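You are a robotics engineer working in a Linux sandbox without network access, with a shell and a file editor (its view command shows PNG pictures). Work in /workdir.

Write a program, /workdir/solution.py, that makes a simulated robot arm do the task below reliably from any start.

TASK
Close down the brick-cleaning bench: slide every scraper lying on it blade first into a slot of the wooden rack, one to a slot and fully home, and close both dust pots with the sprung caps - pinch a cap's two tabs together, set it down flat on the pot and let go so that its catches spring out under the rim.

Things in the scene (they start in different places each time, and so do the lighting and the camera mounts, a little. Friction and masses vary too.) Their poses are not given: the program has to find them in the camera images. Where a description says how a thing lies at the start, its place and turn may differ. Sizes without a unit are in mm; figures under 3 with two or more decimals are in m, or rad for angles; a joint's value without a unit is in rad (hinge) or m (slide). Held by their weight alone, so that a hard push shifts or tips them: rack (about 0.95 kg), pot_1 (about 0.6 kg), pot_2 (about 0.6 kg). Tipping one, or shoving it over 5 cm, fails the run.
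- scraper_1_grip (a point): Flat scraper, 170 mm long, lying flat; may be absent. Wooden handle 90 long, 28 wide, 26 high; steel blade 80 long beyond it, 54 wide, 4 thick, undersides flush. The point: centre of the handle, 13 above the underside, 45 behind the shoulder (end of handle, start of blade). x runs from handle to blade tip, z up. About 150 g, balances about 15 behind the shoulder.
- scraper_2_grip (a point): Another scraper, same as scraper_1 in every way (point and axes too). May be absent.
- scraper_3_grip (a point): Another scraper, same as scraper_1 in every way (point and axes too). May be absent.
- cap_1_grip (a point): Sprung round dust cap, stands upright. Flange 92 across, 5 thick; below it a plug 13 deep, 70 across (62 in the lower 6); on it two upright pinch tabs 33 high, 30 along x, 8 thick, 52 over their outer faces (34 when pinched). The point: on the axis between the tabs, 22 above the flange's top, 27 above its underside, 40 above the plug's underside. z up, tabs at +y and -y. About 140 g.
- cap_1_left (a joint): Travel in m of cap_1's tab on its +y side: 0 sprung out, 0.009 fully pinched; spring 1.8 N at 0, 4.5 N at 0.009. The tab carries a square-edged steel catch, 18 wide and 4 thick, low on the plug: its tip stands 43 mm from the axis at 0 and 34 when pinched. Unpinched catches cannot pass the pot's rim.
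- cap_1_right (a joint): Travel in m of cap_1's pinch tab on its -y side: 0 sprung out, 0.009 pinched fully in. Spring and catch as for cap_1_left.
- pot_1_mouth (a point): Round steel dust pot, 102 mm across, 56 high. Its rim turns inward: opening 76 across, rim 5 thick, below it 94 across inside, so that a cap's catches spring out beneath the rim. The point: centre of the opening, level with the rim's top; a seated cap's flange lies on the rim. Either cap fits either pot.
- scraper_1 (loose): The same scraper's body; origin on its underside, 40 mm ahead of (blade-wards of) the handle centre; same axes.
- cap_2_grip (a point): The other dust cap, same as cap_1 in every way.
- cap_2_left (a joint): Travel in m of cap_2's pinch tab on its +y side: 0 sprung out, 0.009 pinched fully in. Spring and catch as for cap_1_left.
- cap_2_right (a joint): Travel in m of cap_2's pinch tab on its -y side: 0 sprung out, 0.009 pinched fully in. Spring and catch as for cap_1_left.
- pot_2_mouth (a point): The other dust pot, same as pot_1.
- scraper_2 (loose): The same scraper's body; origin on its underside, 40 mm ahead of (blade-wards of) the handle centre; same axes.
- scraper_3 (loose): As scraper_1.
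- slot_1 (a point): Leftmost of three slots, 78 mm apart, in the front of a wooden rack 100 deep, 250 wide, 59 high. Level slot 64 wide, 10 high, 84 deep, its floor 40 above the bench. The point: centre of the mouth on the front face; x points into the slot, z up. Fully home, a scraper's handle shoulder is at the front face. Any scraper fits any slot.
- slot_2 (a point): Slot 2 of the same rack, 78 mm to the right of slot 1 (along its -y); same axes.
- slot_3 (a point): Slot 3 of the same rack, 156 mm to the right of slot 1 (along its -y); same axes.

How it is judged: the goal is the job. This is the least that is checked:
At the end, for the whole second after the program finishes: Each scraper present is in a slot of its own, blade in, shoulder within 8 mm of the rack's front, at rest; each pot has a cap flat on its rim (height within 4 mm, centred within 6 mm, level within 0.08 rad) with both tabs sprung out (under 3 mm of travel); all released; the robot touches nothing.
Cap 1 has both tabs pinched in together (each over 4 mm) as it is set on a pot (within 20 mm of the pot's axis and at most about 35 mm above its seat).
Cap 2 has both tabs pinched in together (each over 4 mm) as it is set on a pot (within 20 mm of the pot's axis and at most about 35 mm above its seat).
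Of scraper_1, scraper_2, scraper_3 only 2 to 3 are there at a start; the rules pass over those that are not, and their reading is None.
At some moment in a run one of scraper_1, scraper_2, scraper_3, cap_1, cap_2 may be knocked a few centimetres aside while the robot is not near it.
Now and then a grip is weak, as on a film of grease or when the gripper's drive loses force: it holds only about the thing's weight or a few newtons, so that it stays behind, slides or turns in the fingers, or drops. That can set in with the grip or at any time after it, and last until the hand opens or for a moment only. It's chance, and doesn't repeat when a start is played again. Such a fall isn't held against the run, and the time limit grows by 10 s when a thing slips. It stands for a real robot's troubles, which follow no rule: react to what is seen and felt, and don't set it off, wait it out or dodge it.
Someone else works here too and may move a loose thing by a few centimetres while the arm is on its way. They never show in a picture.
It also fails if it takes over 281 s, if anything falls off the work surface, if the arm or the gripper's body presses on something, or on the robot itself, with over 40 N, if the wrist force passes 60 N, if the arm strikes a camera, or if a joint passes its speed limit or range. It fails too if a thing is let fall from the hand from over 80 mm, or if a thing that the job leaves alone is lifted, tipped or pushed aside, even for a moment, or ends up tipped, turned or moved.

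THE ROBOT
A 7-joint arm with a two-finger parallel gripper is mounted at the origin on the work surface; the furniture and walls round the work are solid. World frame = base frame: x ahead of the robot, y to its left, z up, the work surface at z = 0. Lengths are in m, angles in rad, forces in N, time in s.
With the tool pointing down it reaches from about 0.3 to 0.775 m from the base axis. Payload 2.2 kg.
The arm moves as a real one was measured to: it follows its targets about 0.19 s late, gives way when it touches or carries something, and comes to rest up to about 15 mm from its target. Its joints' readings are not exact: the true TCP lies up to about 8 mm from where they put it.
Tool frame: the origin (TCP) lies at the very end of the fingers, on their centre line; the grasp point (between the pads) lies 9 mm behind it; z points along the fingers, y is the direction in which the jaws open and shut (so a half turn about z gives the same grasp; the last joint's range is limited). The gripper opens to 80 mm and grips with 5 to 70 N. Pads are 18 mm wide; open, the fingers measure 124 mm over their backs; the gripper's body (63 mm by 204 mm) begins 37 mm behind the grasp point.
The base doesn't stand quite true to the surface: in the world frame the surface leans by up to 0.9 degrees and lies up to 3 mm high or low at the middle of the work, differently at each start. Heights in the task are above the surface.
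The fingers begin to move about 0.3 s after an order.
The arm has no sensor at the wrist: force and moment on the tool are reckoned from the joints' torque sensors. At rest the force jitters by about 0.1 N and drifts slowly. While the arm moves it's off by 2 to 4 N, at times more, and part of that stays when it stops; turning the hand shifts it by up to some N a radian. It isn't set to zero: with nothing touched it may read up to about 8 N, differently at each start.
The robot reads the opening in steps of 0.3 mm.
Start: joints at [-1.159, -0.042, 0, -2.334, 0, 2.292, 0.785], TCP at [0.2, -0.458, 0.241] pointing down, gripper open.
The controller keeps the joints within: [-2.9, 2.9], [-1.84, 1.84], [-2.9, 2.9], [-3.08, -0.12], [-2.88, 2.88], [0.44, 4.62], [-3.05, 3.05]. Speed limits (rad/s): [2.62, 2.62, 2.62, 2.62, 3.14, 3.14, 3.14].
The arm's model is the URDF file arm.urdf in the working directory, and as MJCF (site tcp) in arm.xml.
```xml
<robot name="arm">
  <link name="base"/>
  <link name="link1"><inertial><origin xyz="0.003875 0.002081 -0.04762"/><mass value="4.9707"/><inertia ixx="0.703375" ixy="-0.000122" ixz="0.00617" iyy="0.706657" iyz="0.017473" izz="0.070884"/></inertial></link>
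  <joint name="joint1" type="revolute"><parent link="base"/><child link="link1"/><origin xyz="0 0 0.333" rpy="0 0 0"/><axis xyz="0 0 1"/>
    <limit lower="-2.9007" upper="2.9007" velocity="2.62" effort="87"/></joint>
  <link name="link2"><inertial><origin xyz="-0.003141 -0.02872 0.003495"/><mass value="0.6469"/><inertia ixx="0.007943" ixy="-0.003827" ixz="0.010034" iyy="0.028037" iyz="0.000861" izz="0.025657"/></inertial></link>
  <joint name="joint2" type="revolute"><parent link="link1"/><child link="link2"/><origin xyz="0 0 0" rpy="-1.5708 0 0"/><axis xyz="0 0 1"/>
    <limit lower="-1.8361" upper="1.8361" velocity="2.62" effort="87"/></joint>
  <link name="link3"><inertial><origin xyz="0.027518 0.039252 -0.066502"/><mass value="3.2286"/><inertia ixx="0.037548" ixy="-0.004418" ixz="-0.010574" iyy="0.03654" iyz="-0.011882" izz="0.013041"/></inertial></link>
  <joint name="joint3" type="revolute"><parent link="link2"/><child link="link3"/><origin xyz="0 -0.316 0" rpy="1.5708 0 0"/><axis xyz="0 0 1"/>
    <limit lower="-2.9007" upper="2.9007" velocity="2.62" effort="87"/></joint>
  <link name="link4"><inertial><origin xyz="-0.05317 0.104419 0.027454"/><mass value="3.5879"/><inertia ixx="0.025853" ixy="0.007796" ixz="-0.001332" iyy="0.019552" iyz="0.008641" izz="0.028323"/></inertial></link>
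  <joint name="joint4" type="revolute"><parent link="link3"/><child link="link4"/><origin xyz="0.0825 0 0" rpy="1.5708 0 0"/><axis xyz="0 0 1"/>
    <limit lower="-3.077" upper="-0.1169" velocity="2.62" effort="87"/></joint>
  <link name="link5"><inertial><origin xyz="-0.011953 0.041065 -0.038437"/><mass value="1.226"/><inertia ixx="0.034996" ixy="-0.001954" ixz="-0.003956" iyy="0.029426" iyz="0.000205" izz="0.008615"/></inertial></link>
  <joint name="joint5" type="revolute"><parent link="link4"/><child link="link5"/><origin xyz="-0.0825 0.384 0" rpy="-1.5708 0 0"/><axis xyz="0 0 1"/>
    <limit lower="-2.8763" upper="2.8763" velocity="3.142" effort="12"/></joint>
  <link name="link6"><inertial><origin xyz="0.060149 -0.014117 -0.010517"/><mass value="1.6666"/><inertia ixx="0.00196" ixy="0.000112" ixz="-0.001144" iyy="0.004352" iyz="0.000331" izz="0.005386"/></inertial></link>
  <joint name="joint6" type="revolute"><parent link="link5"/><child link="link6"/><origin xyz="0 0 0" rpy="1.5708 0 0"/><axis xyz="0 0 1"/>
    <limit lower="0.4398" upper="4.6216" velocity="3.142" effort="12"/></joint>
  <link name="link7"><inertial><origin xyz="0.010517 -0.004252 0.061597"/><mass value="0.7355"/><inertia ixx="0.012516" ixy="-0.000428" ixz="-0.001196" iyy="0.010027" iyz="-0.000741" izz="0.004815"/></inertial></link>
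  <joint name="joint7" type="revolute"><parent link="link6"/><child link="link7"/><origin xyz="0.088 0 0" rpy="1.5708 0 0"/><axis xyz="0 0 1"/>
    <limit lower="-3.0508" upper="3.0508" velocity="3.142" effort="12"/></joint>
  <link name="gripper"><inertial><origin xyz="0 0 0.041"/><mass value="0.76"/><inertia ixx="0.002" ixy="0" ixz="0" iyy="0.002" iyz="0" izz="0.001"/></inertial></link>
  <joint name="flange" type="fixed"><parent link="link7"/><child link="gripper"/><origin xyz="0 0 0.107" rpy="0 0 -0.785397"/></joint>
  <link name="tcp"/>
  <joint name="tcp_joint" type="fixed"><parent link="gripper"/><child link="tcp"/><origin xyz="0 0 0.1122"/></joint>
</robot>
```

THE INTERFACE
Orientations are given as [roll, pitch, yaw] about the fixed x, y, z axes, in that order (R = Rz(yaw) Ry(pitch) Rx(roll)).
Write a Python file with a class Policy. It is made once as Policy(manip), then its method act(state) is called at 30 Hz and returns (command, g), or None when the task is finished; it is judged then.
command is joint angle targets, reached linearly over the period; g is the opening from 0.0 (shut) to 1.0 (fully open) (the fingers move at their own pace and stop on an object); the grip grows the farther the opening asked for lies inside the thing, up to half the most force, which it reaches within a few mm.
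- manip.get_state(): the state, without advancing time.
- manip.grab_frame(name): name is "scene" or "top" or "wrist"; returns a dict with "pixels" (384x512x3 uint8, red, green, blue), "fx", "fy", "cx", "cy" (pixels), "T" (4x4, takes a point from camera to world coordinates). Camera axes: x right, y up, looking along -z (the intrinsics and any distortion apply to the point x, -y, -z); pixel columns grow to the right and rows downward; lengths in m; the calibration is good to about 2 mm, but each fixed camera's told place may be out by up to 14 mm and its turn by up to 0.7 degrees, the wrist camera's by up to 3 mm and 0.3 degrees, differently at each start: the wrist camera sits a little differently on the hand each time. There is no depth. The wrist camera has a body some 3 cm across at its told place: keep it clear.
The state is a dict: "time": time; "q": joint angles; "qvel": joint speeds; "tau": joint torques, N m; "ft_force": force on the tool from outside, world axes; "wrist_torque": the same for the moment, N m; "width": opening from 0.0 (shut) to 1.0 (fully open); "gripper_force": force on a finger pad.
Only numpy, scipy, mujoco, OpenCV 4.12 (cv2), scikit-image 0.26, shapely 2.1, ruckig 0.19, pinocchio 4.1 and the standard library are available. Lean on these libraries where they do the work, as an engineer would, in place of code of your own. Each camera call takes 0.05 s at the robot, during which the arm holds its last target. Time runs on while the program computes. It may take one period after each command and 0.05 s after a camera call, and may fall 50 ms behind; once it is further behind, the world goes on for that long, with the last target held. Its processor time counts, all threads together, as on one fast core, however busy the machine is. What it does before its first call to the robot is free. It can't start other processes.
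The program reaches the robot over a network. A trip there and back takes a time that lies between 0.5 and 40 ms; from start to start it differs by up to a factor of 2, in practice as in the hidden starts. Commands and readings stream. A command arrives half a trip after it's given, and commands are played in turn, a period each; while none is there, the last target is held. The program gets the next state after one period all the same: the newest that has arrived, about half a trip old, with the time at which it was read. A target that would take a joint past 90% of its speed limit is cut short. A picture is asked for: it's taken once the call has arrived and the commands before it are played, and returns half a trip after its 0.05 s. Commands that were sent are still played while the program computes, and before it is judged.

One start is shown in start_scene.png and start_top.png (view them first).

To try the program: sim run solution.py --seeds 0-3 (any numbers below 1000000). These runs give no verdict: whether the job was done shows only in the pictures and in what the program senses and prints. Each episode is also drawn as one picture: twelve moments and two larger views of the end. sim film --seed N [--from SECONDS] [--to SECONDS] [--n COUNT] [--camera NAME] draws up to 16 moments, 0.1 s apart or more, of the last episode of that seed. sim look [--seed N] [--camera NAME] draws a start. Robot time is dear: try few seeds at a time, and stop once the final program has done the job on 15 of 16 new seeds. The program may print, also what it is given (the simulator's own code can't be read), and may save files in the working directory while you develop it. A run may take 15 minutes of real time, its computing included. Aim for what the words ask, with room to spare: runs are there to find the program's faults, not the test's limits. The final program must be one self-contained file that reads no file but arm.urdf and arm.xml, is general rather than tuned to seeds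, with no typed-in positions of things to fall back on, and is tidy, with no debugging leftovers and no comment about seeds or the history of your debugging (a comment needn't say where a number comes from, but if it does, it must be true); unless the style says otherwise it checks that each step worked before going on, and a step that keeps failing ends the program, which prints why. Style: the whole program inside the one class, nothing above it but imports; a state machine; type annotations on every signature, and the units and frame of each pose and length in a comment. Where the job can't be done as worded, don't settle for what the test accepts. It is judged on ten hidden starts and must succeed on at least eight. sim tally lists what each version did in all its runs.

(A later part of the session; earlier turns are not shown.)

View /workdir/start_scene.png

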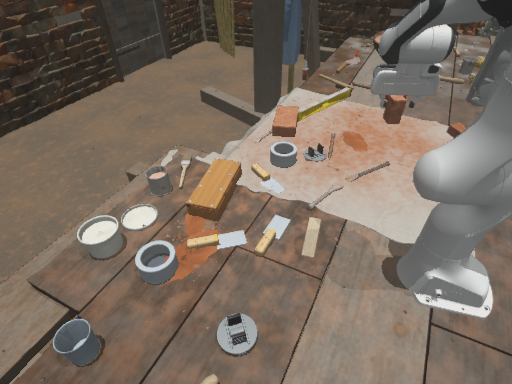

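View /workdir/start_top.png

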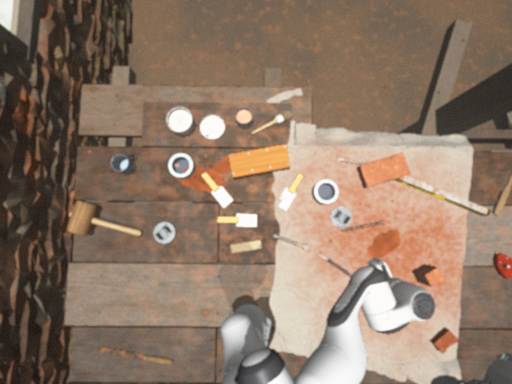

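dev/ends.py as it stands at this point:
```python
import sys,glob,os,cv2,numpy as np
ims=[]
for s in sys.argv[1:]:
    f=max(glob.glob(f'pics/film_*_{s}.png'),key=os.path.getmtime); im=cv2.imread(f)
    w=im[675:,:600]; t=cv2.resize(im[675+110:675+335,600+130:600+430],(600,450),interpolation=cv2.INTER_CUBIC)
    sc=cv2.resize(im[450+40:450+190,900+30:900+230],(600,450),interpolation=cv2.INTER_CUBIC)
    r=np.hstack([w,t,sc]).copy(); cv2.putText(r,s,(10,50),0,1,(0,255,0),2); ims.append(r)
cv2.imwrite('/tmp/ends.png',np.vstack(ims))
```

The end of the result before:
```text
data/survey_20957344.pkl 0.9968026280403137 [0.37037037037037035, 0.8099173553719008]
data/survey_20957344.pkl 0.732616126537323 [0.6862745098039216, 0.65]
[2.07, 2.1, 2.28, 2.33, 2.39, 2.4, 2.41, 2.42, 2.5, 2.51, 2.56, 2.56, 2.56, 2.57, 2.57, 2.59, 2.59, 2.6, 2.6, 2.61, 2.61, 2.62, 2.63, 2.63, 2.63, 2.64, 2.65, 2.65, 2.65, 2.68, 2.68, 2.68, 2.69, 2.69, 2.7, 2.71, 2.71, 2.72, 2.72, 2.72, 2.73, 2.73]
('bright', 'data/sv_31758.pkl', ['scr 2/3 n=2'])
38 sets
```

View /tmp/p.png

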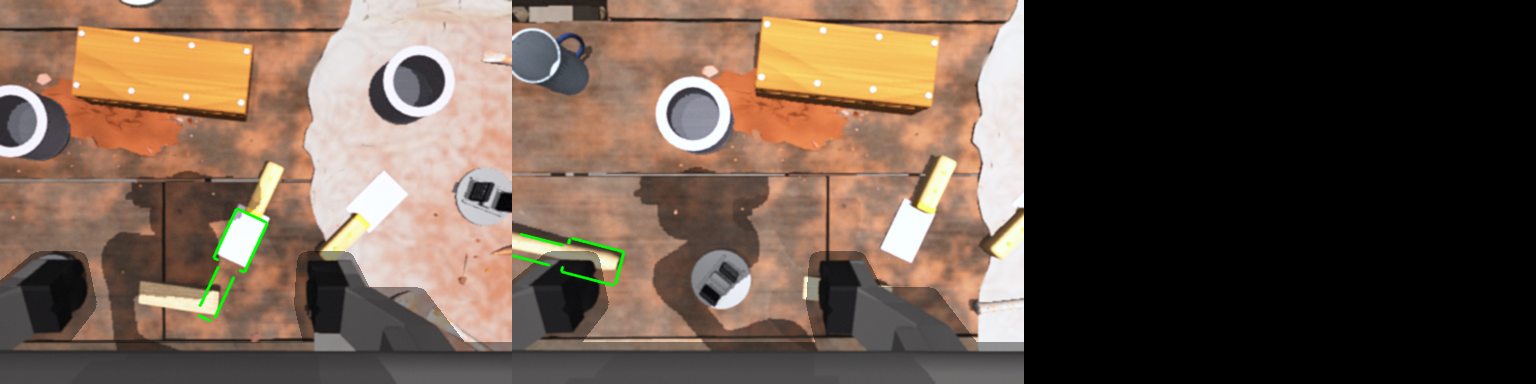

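```bash
cd /workdir && awk 'length>120{print FILENAME": "FNR}' solution.py; md5sum solution.py; sim run solution.py --seeds 111-114 && python dev/ends.py 111 112 113 114
```

View /tmp/ends.png

```text
94c4b3910357eec1ac75a20d8f51a6dc  solution.py
seed 111: ran (139.24 s, 8.69 s of it while the program computed)
  peaks (forces smoothed over 0.04 s; joint_speed as a share of its limit): {'wrist_N': 6.98, 'joint_speed': 0.66}; upsets: ['scraper_1 knocked at 12.8 s']
  printed:
    Done: 3 scrapers racked and 2 pots closed.
seed 112: ran (106.14 s, 7.87 s of it while the program computed)
  peaks (forces smoothed over 0.04 s; joint_speed as a share of its limit): {'wrist_N': 8.62, 'joint_speed': 0.55}; upsets: ['scraper_1 knocked at 57.6 s']
  printed:
    Done: 2 scrapers racked and 2 pots closed.
seed 113: ran (146.31 s, 8.85 s of it while the program computed)
  peaks (forces smoothed over 0.04 s; joint_speed as a share of its limit): {'wrist_N': 6.7, 'joint_speed': 0.42}
  printed:
    Recovering at 45 s: the scraper was not gripped.
    Done: 3 scrapers racked and 2 pots closed.
seed 114: ran (151.75 s, 10.7 s of it while the program computed)
  peaks (forces smoothed over 0.04 s; joint_speed as a share of its limit): {'wrist_N': 6.43, 'joint_speed': 0.57}; upsets: ['scraper_2 knocked at 8.9 s']
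  printed:
    Recovering at 26 s: the thing has slipped in the fingers.
    Done: 3 scrapers racked and 2 pots closed.
seed 111 drawn, picture: /workdir/pics/film_69_111.png
seed 112 drawn, picture: /workdir/pics/film_69_112.png
seed 113 drawn, picture: /workdir/pics/film_69_113.png
seed 114 drawn, picture: /workdir/pics/film_69_114.png
4 run
```

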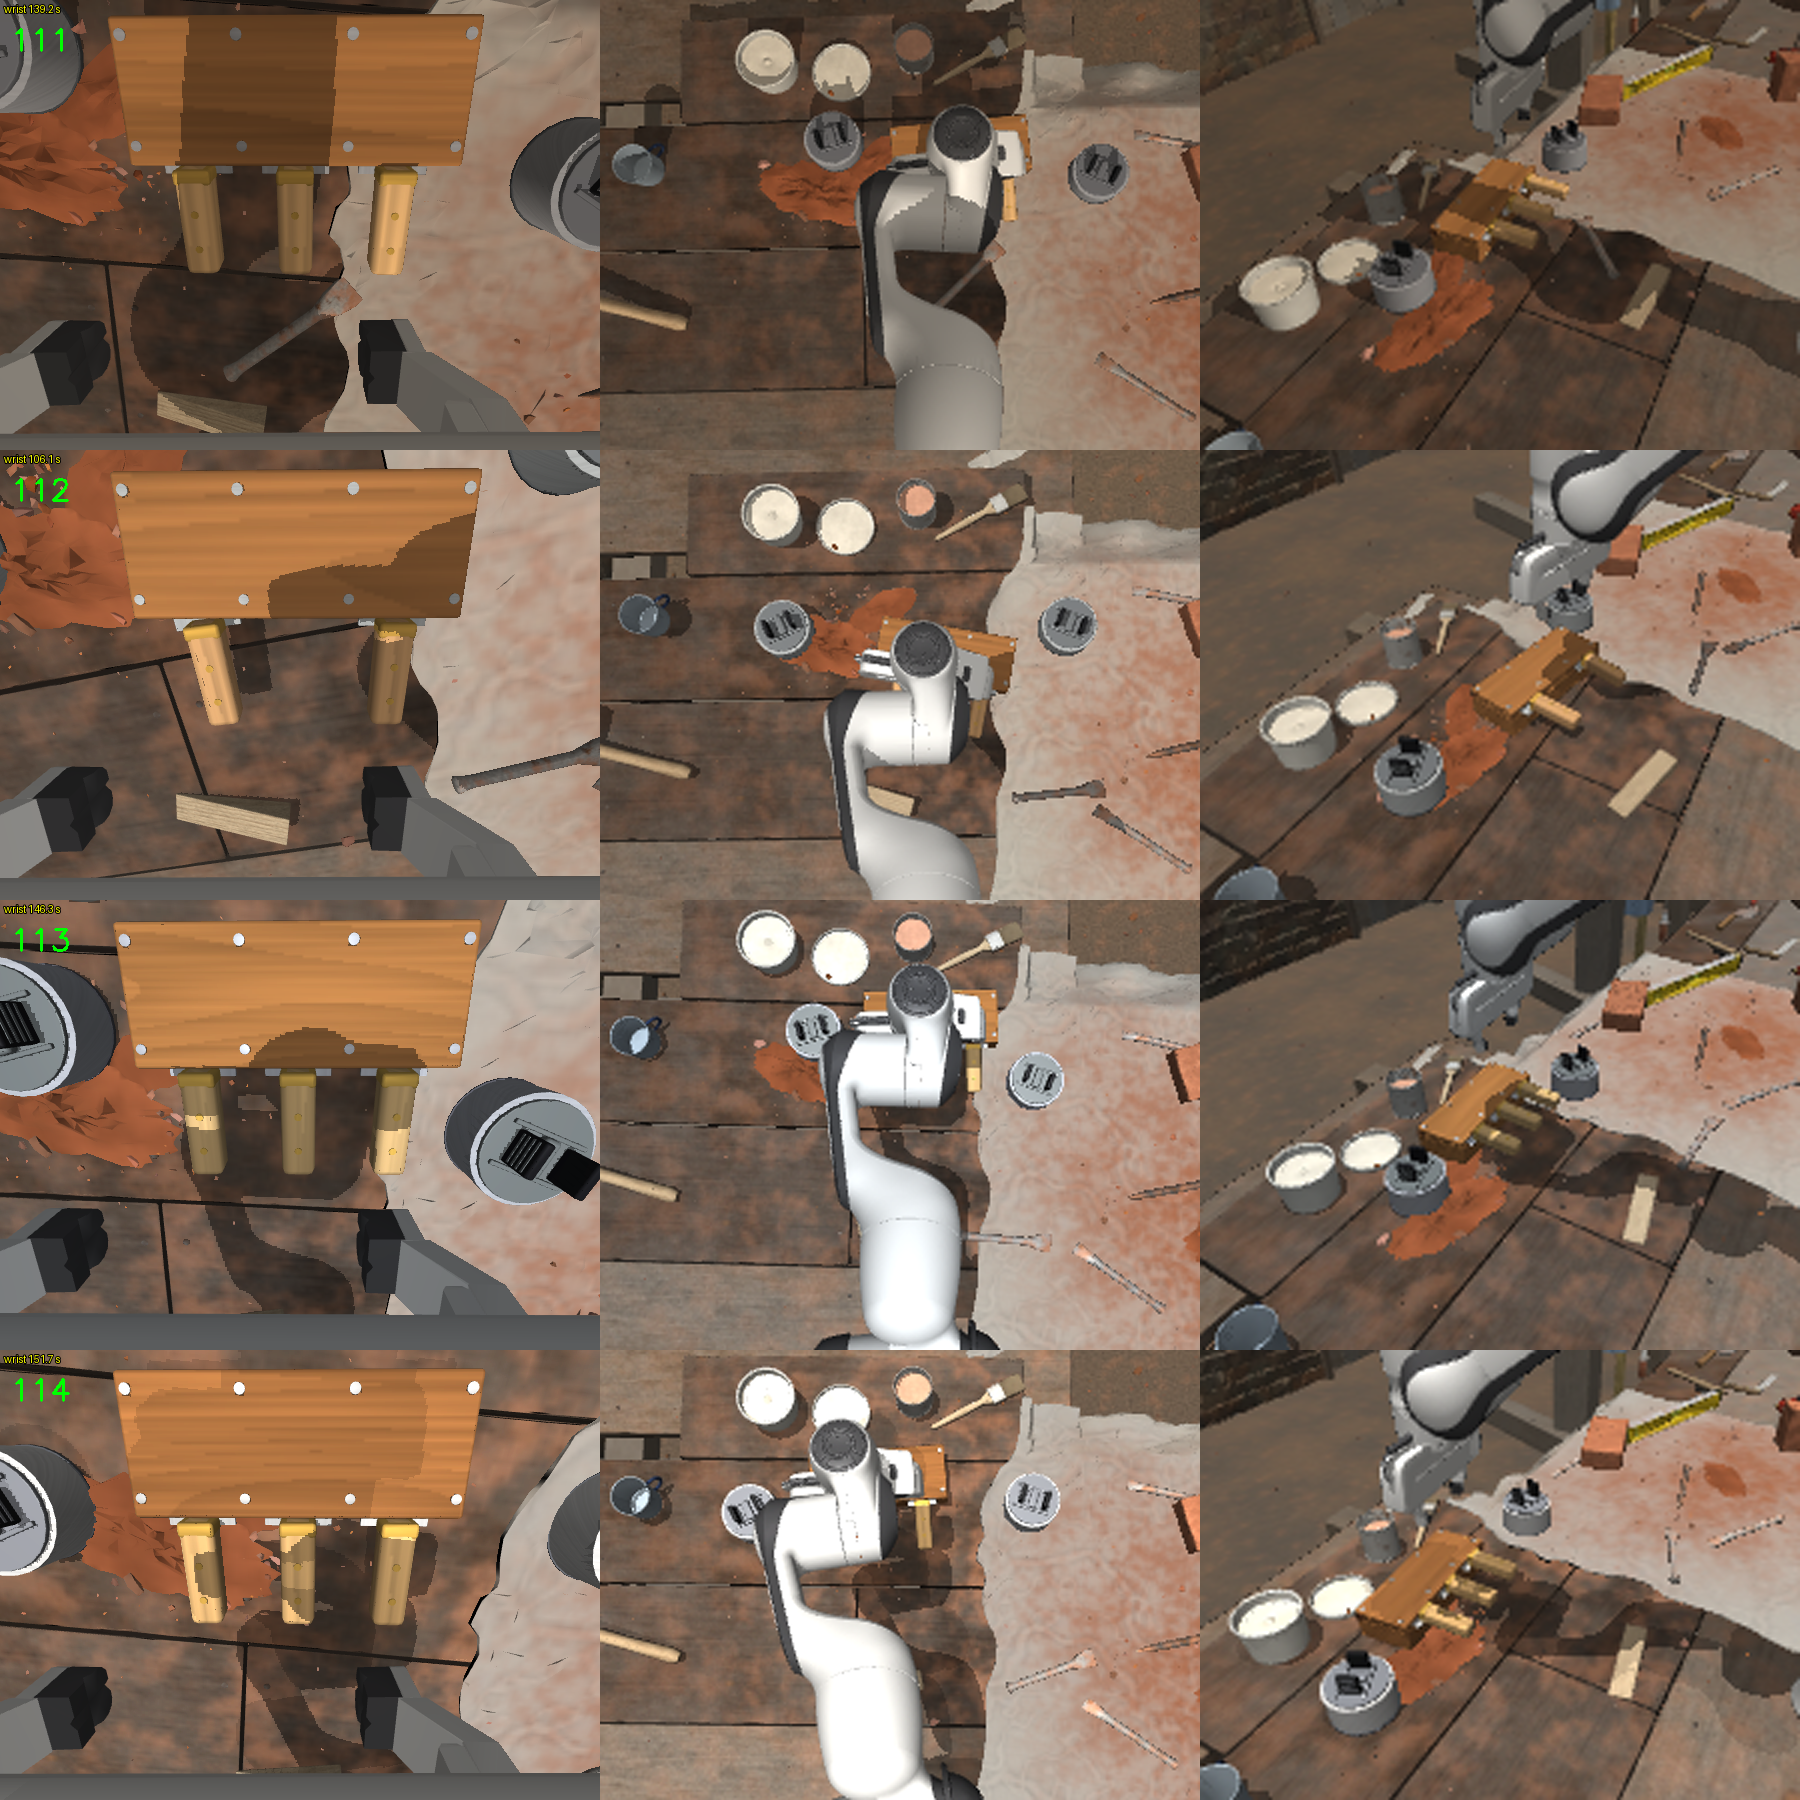

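```bash
cd /workdir && sim run solution.py --seeds 115-118 && python dev/ends.py 115 116 117 118
```

View /tmp/ends.png

```text
seed 115: ran (122.67 s, 5.79 s of it while the program computed)
  peaks (forces smoothed over 0.04 s; joint_speed as a share of its limit): {'wrist_N': 6.96, 'joint_speed': 0.6}; upsets: ['scraper_1 knocked at 41.9 s']
  printed:
    Recovering at 29 s: the blade does not enter the slot.
    Recovering at 66 s: the scraper is not fully home.
    Done: 2 scrapers racked and 2 pots closed.
seed 116: ran (170.61 s, 11.87 s of it while the program computed)
  peaks (forces smoothed over 0.04 s; joint_speed as a share of its limit): {'wrist_N': 15.31, 'joint_speed': 0.61}; upsets: ['scraper_3 knocked at 51.9 s']
  printed:
    Recovering at 22 s: the scraper sits askew in the fingers.
    Recovering at 79 s: the scraper is hemmed in.
    Recovering at 96 s: the scraper sits askew in the fingers.
    Done: 3 scrapers racked and 2 pots closed.
seed 117: ran (140.09 s, 9.77 s of it while the program computed)
  peaks (forces smoothed over 0.04 s; joint_speed as a share of its limit): {'wrist_N': 6.63, 'joint_speed': 0.55}; upsets: ['scraper_1 was moved 29 mm at 10.6 s', 'scraper_1 knocked at 58.3 s']
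  printed:
    Recovering at 66 s: the scraper was not gripped.
    Done: 3 scrapers racked and 2 pots closed.
seed 118: ran (132.95 s, 8.53 s of it while the program computed)
  peaks (forces smoothed over 0.04 s; joint_speed as a share of its limit): {'wrist_N': 7.29, 'joint_speed': 0.48}; upsets: ['scraper_2 knocked at 23.5 s', 'scraper_1 was moved 15 mm at 33.3 s']
  printed:
    Done: 3 scrapers racked and 2 pots closed.
seed 115 drawn, picture: /workdir/pics/film_73_115.png
seed 116 drawn, picture: /workdir/pics/film_73_116.png
seed 117 drawn, picture: /workdir/pics/film_73_117.png
seed 118 drawn, picture: /workdir/pics/film_73_118.png
4 run
```

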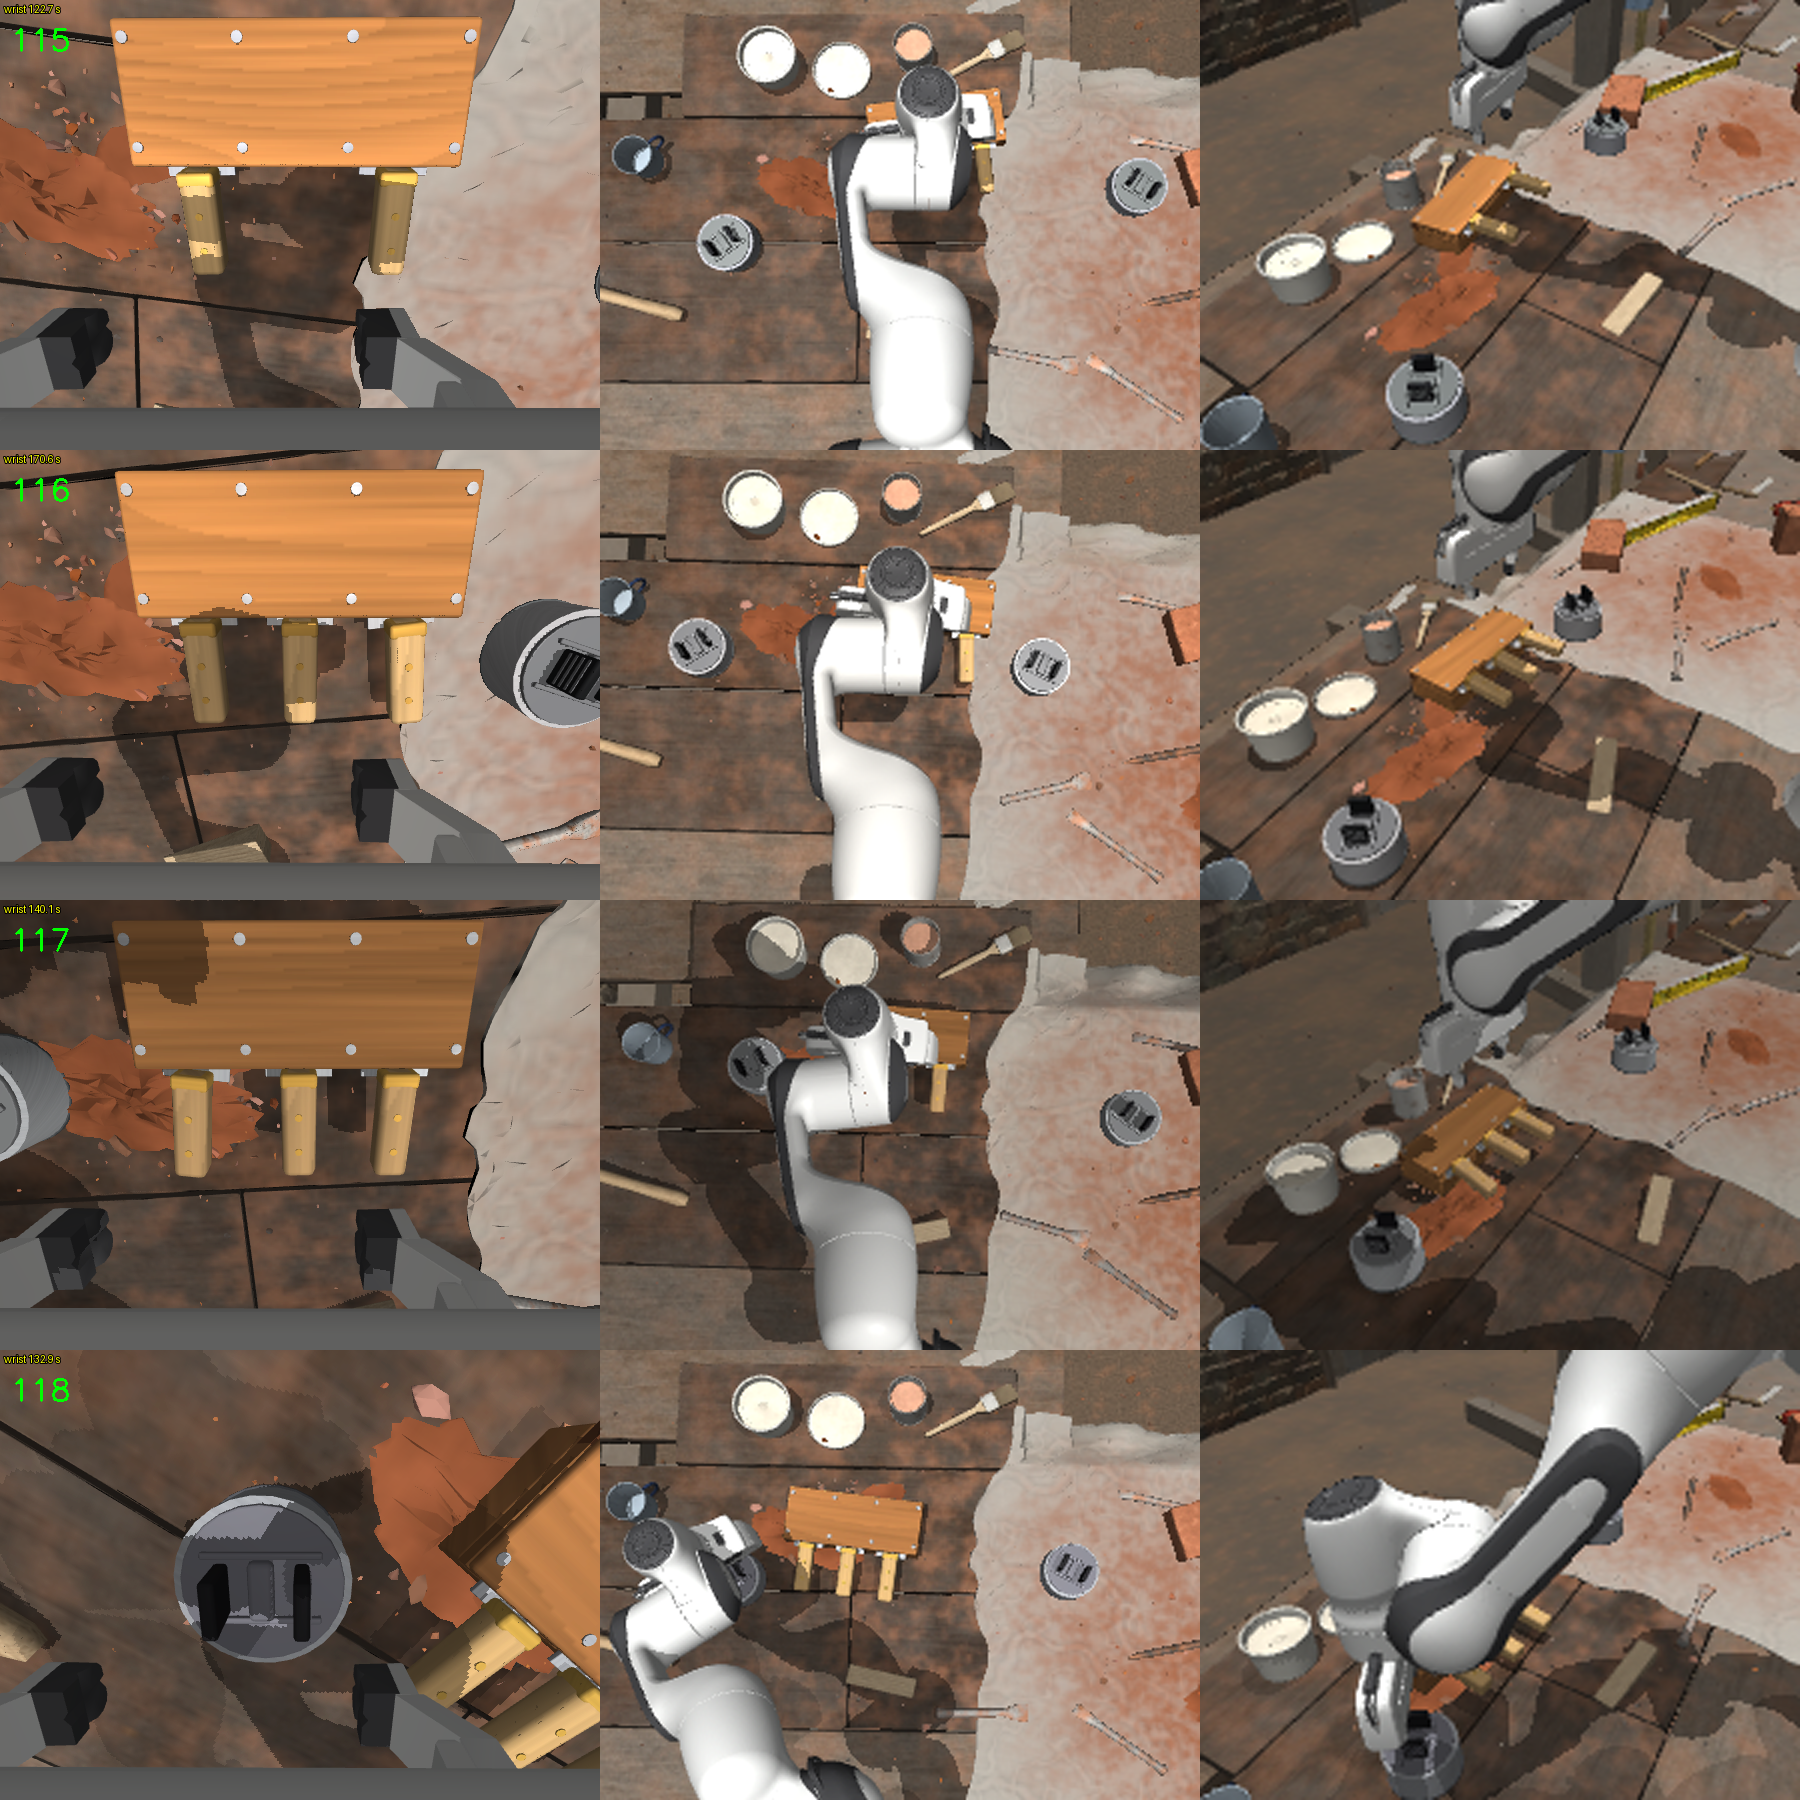

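```bash
cd /workdir && sim film --seed 115 --from 25 --to 30 --n 6 --camera wrist; sim film --seed 115 --from 0 --to 122 --n 2 --camera top; sim run solution.py --seeds 119-122 && python dev/ends.py 119 120 121 122; ls -t pics/part*115* | head -2
```

View /tmp/ends.png

```text
picture: /workdir/pics/part_3_115.png
picture: /workdir/pics/part_4_115.png
seed 119: ran (138.79 s, 10.23 s of it while the program computed)
  peaks (forces smoothed over 0.04 s; joint_speed as a share of its limit): {'wrist_N': 9.95, 'joint_speed': 0.52}; upsets: ['rack was moved 27 mm at 21.5 s', 'cap_1 knocked at 39.0 s']
  printed:
    Recovering at 23 s: the rack is not where it was seen.
    Done: 2 scrapers racked and 2 pots closed.
seed 120: ran (108.2 s, 6.12 s of it while the program computed)
  peaks (forces smoothed over 0.04 s; joint_speed as a share of its limit): {'wrist_N': 7.83, 'joint_speed': 0.58}
  printed:
    Done: 2 scrapers racked and 2 pots closed.
seed 121: ran (160.02 s, 10.52 s of it while the program computed)
  peaks (forces smoothed over 0.04 s; joint_speed as a share of its limit): {'wrist_N': 8.18, 'joint_speed': 0.53}; upsets: ['scraper_1 was moved 15 mm at 13.8 s', 'scraper_3 knocked at 58.5 s']
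  printed:
    Recovering at 20 s: the scraper sits askew in the fingers.
    Recovering at 84 s: the scraper was not gripped.
    Done: 3 scrapers racked and 2 pots closed.
seed 122: ran (105.04 s, 6.8 s of it while the program computed)
  peaks (forces smoothed over 0.04 s; joint_speed as a share of its limit): {'wrist_N': 6.1, 'joint_speed': 0.42}; upsets: ['scraper_1 was moved 25 mm at 20.6 s', 'cap_2 knocked at 37.7 s']
  printed:
    Done: 2 scrapers racked and 2 pots closed.
seed 119 drawn, picture: /workdir/pics/film_77_119.png
seed 120 drawn, picture: /workdir/pics/film_77_120.png
seed 121 drawn, picture: /workdir/pics/film_77_121.png
seed 122 drawn, picture: /workdir/pics/film_77_122.png
4 run
pics/part_4_115.png
pics/part_3_115.png
```

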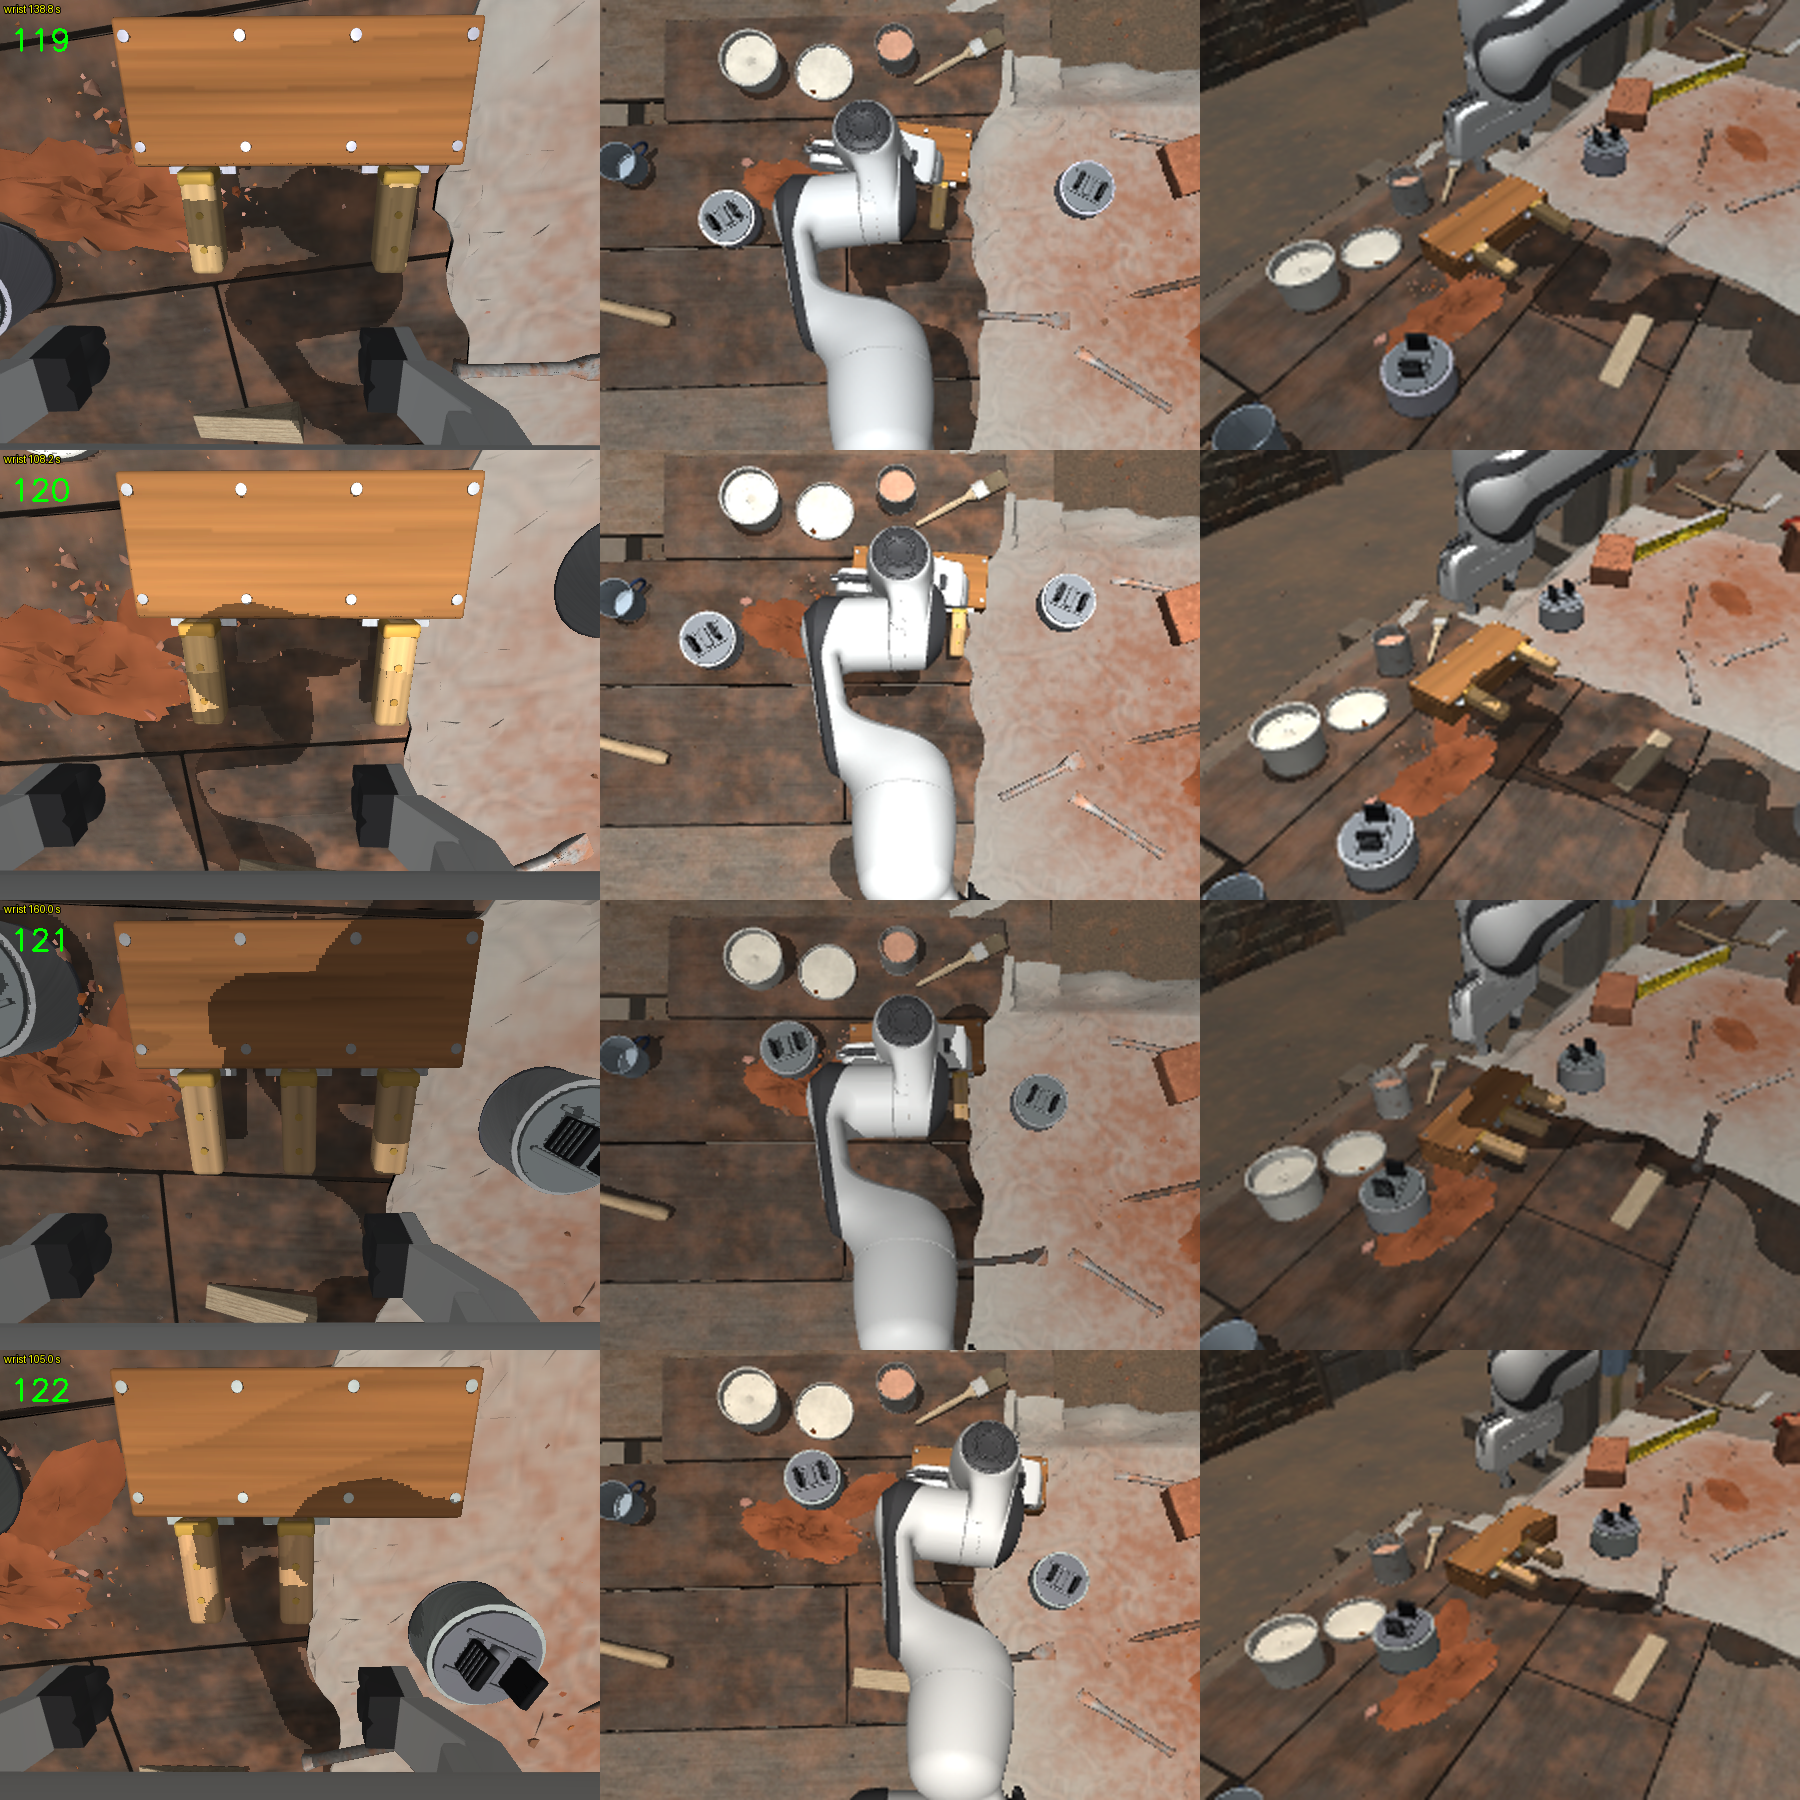

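View /workdir/pics/part_3_115.png

View /workdir/pics/part_4_115.png

```bash
cd /workdir && sim run solution.py --seeds 123-127 && python dev/ends.py 123 124 125 126 127
```

View /tmp/ends.png

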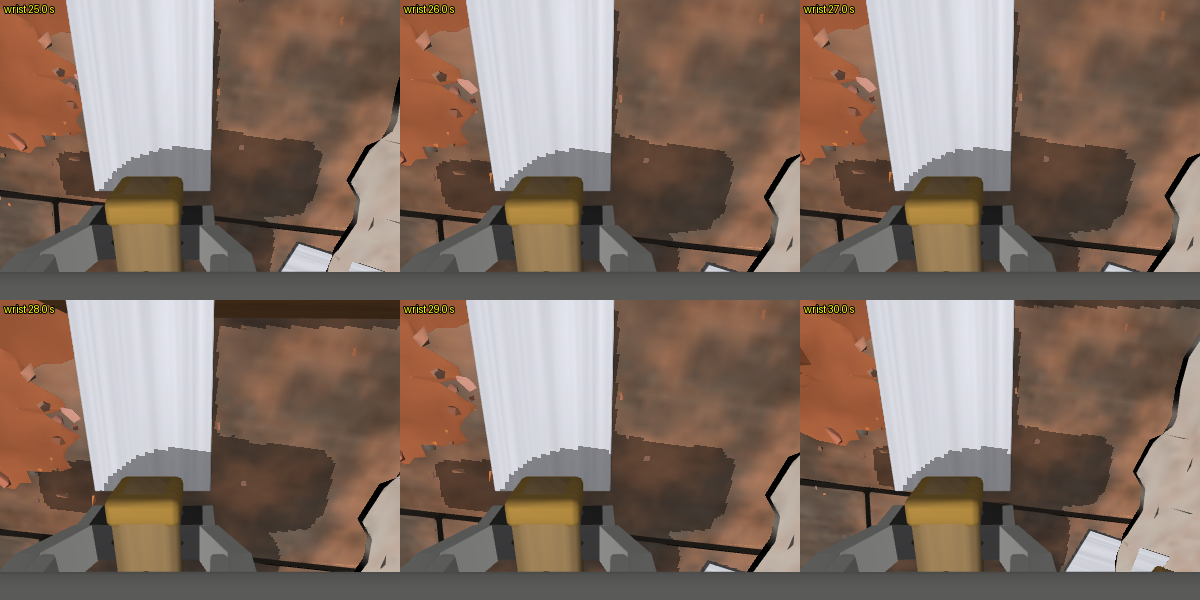

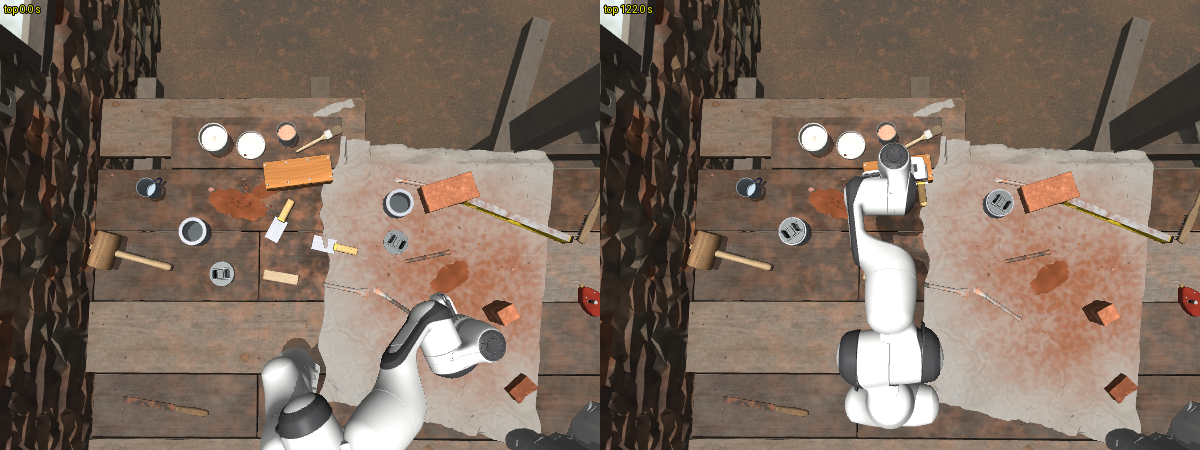

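```text
seed 123: ran (106.77 s, 7.33 s of it while the program computed)
  peaks (forces smoothed over 0.04 s; joint_speed as a share of its limit): {'wrist_N': 8.7, 'joint_speed': 0.55}; upsets: ['scraper_1 was moved 18 mm at 10.6 s', 'cap_2 knocked at 55.5 s']
  printed:
    Done: 2 scrapers racked and 2 pots closed.
seed 124: ran (148.91 s, 8.68 s of it while the program computed)
  peaks (forces smoothed over 0.04 s; joint_speed as a share of its limit): {'wrist_N': 5.51, 'joint_speed': 0.52}; upsets: ['cap_2 knocked at 25.6 s']
  printed:
    Recovering at 22 s: the thing has slipped in the fingers.
    Done: 3 scrapers racked and 2 pots closed.
seed 125: ran (134.21 s, 8.3 s of it while the program computed)
  peaks (forces smoothed over 0.04 s; joint_speed as a share of its limit): {'wrist_N': 6.6, 'joint_speed': 0.55}; upsets: ['scraper_1 was moved 32 mm at 11.5 s']
  printed:
    Done: 3 scrapers racked and 2 pots closed.
seed 126: ran (119.73 s, 7.95 s of it while the program computed)
  peaks (forces smoothed over 0.04 s; joint_speed as a share of its limit): {'wrist_N': 6.28, 'joint_speed': 0.66}; upsets: ['scraper_1 was moved 18 mm at 12.5 s', 'scraper_1 knocked at 38.3 s']
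  printed:
    Recovering at 60 s: the scraper is not fully home.
    Done: 2 scrapers racked and 2 pots closed.
seed 127: ran (147.62 s, 4.74 s of it while the program computed)
  peaks (forces smoothed over 0.04 s; joint_speed as a share of its limit): {'wrist_N': 34.49, 'joint_speed': 0.57}; upsets: ['cap_2 knocked at 29.6 s']
  printed:
    Recovering at 83 s: the blade does not enter the slot.
    Recovering at 95 s: the blade does not enter the slot.
    Recovering at 106 s: the blade does not enter the slot.
    Recovering at 117 s: the blade does not enter the slot.
    Recovering at 128 s: the blade does not enter the slot.
    Giving up at 139 s: the blade does not enter the slot (6 times).
seed 123 drawn, picture: /workdir/pics/film_82_123.png
seed 124 drawn, picture: /workdir/pics/film_82_124.png
seed 125 drawn, picture: /workdir/pics/film_82_125.png
seed 126 drawn, picture: /workdir/pics/film_82_126.png
seed 127 drawn, picture: /workdir/pics/film_82_127.png
5 run
```

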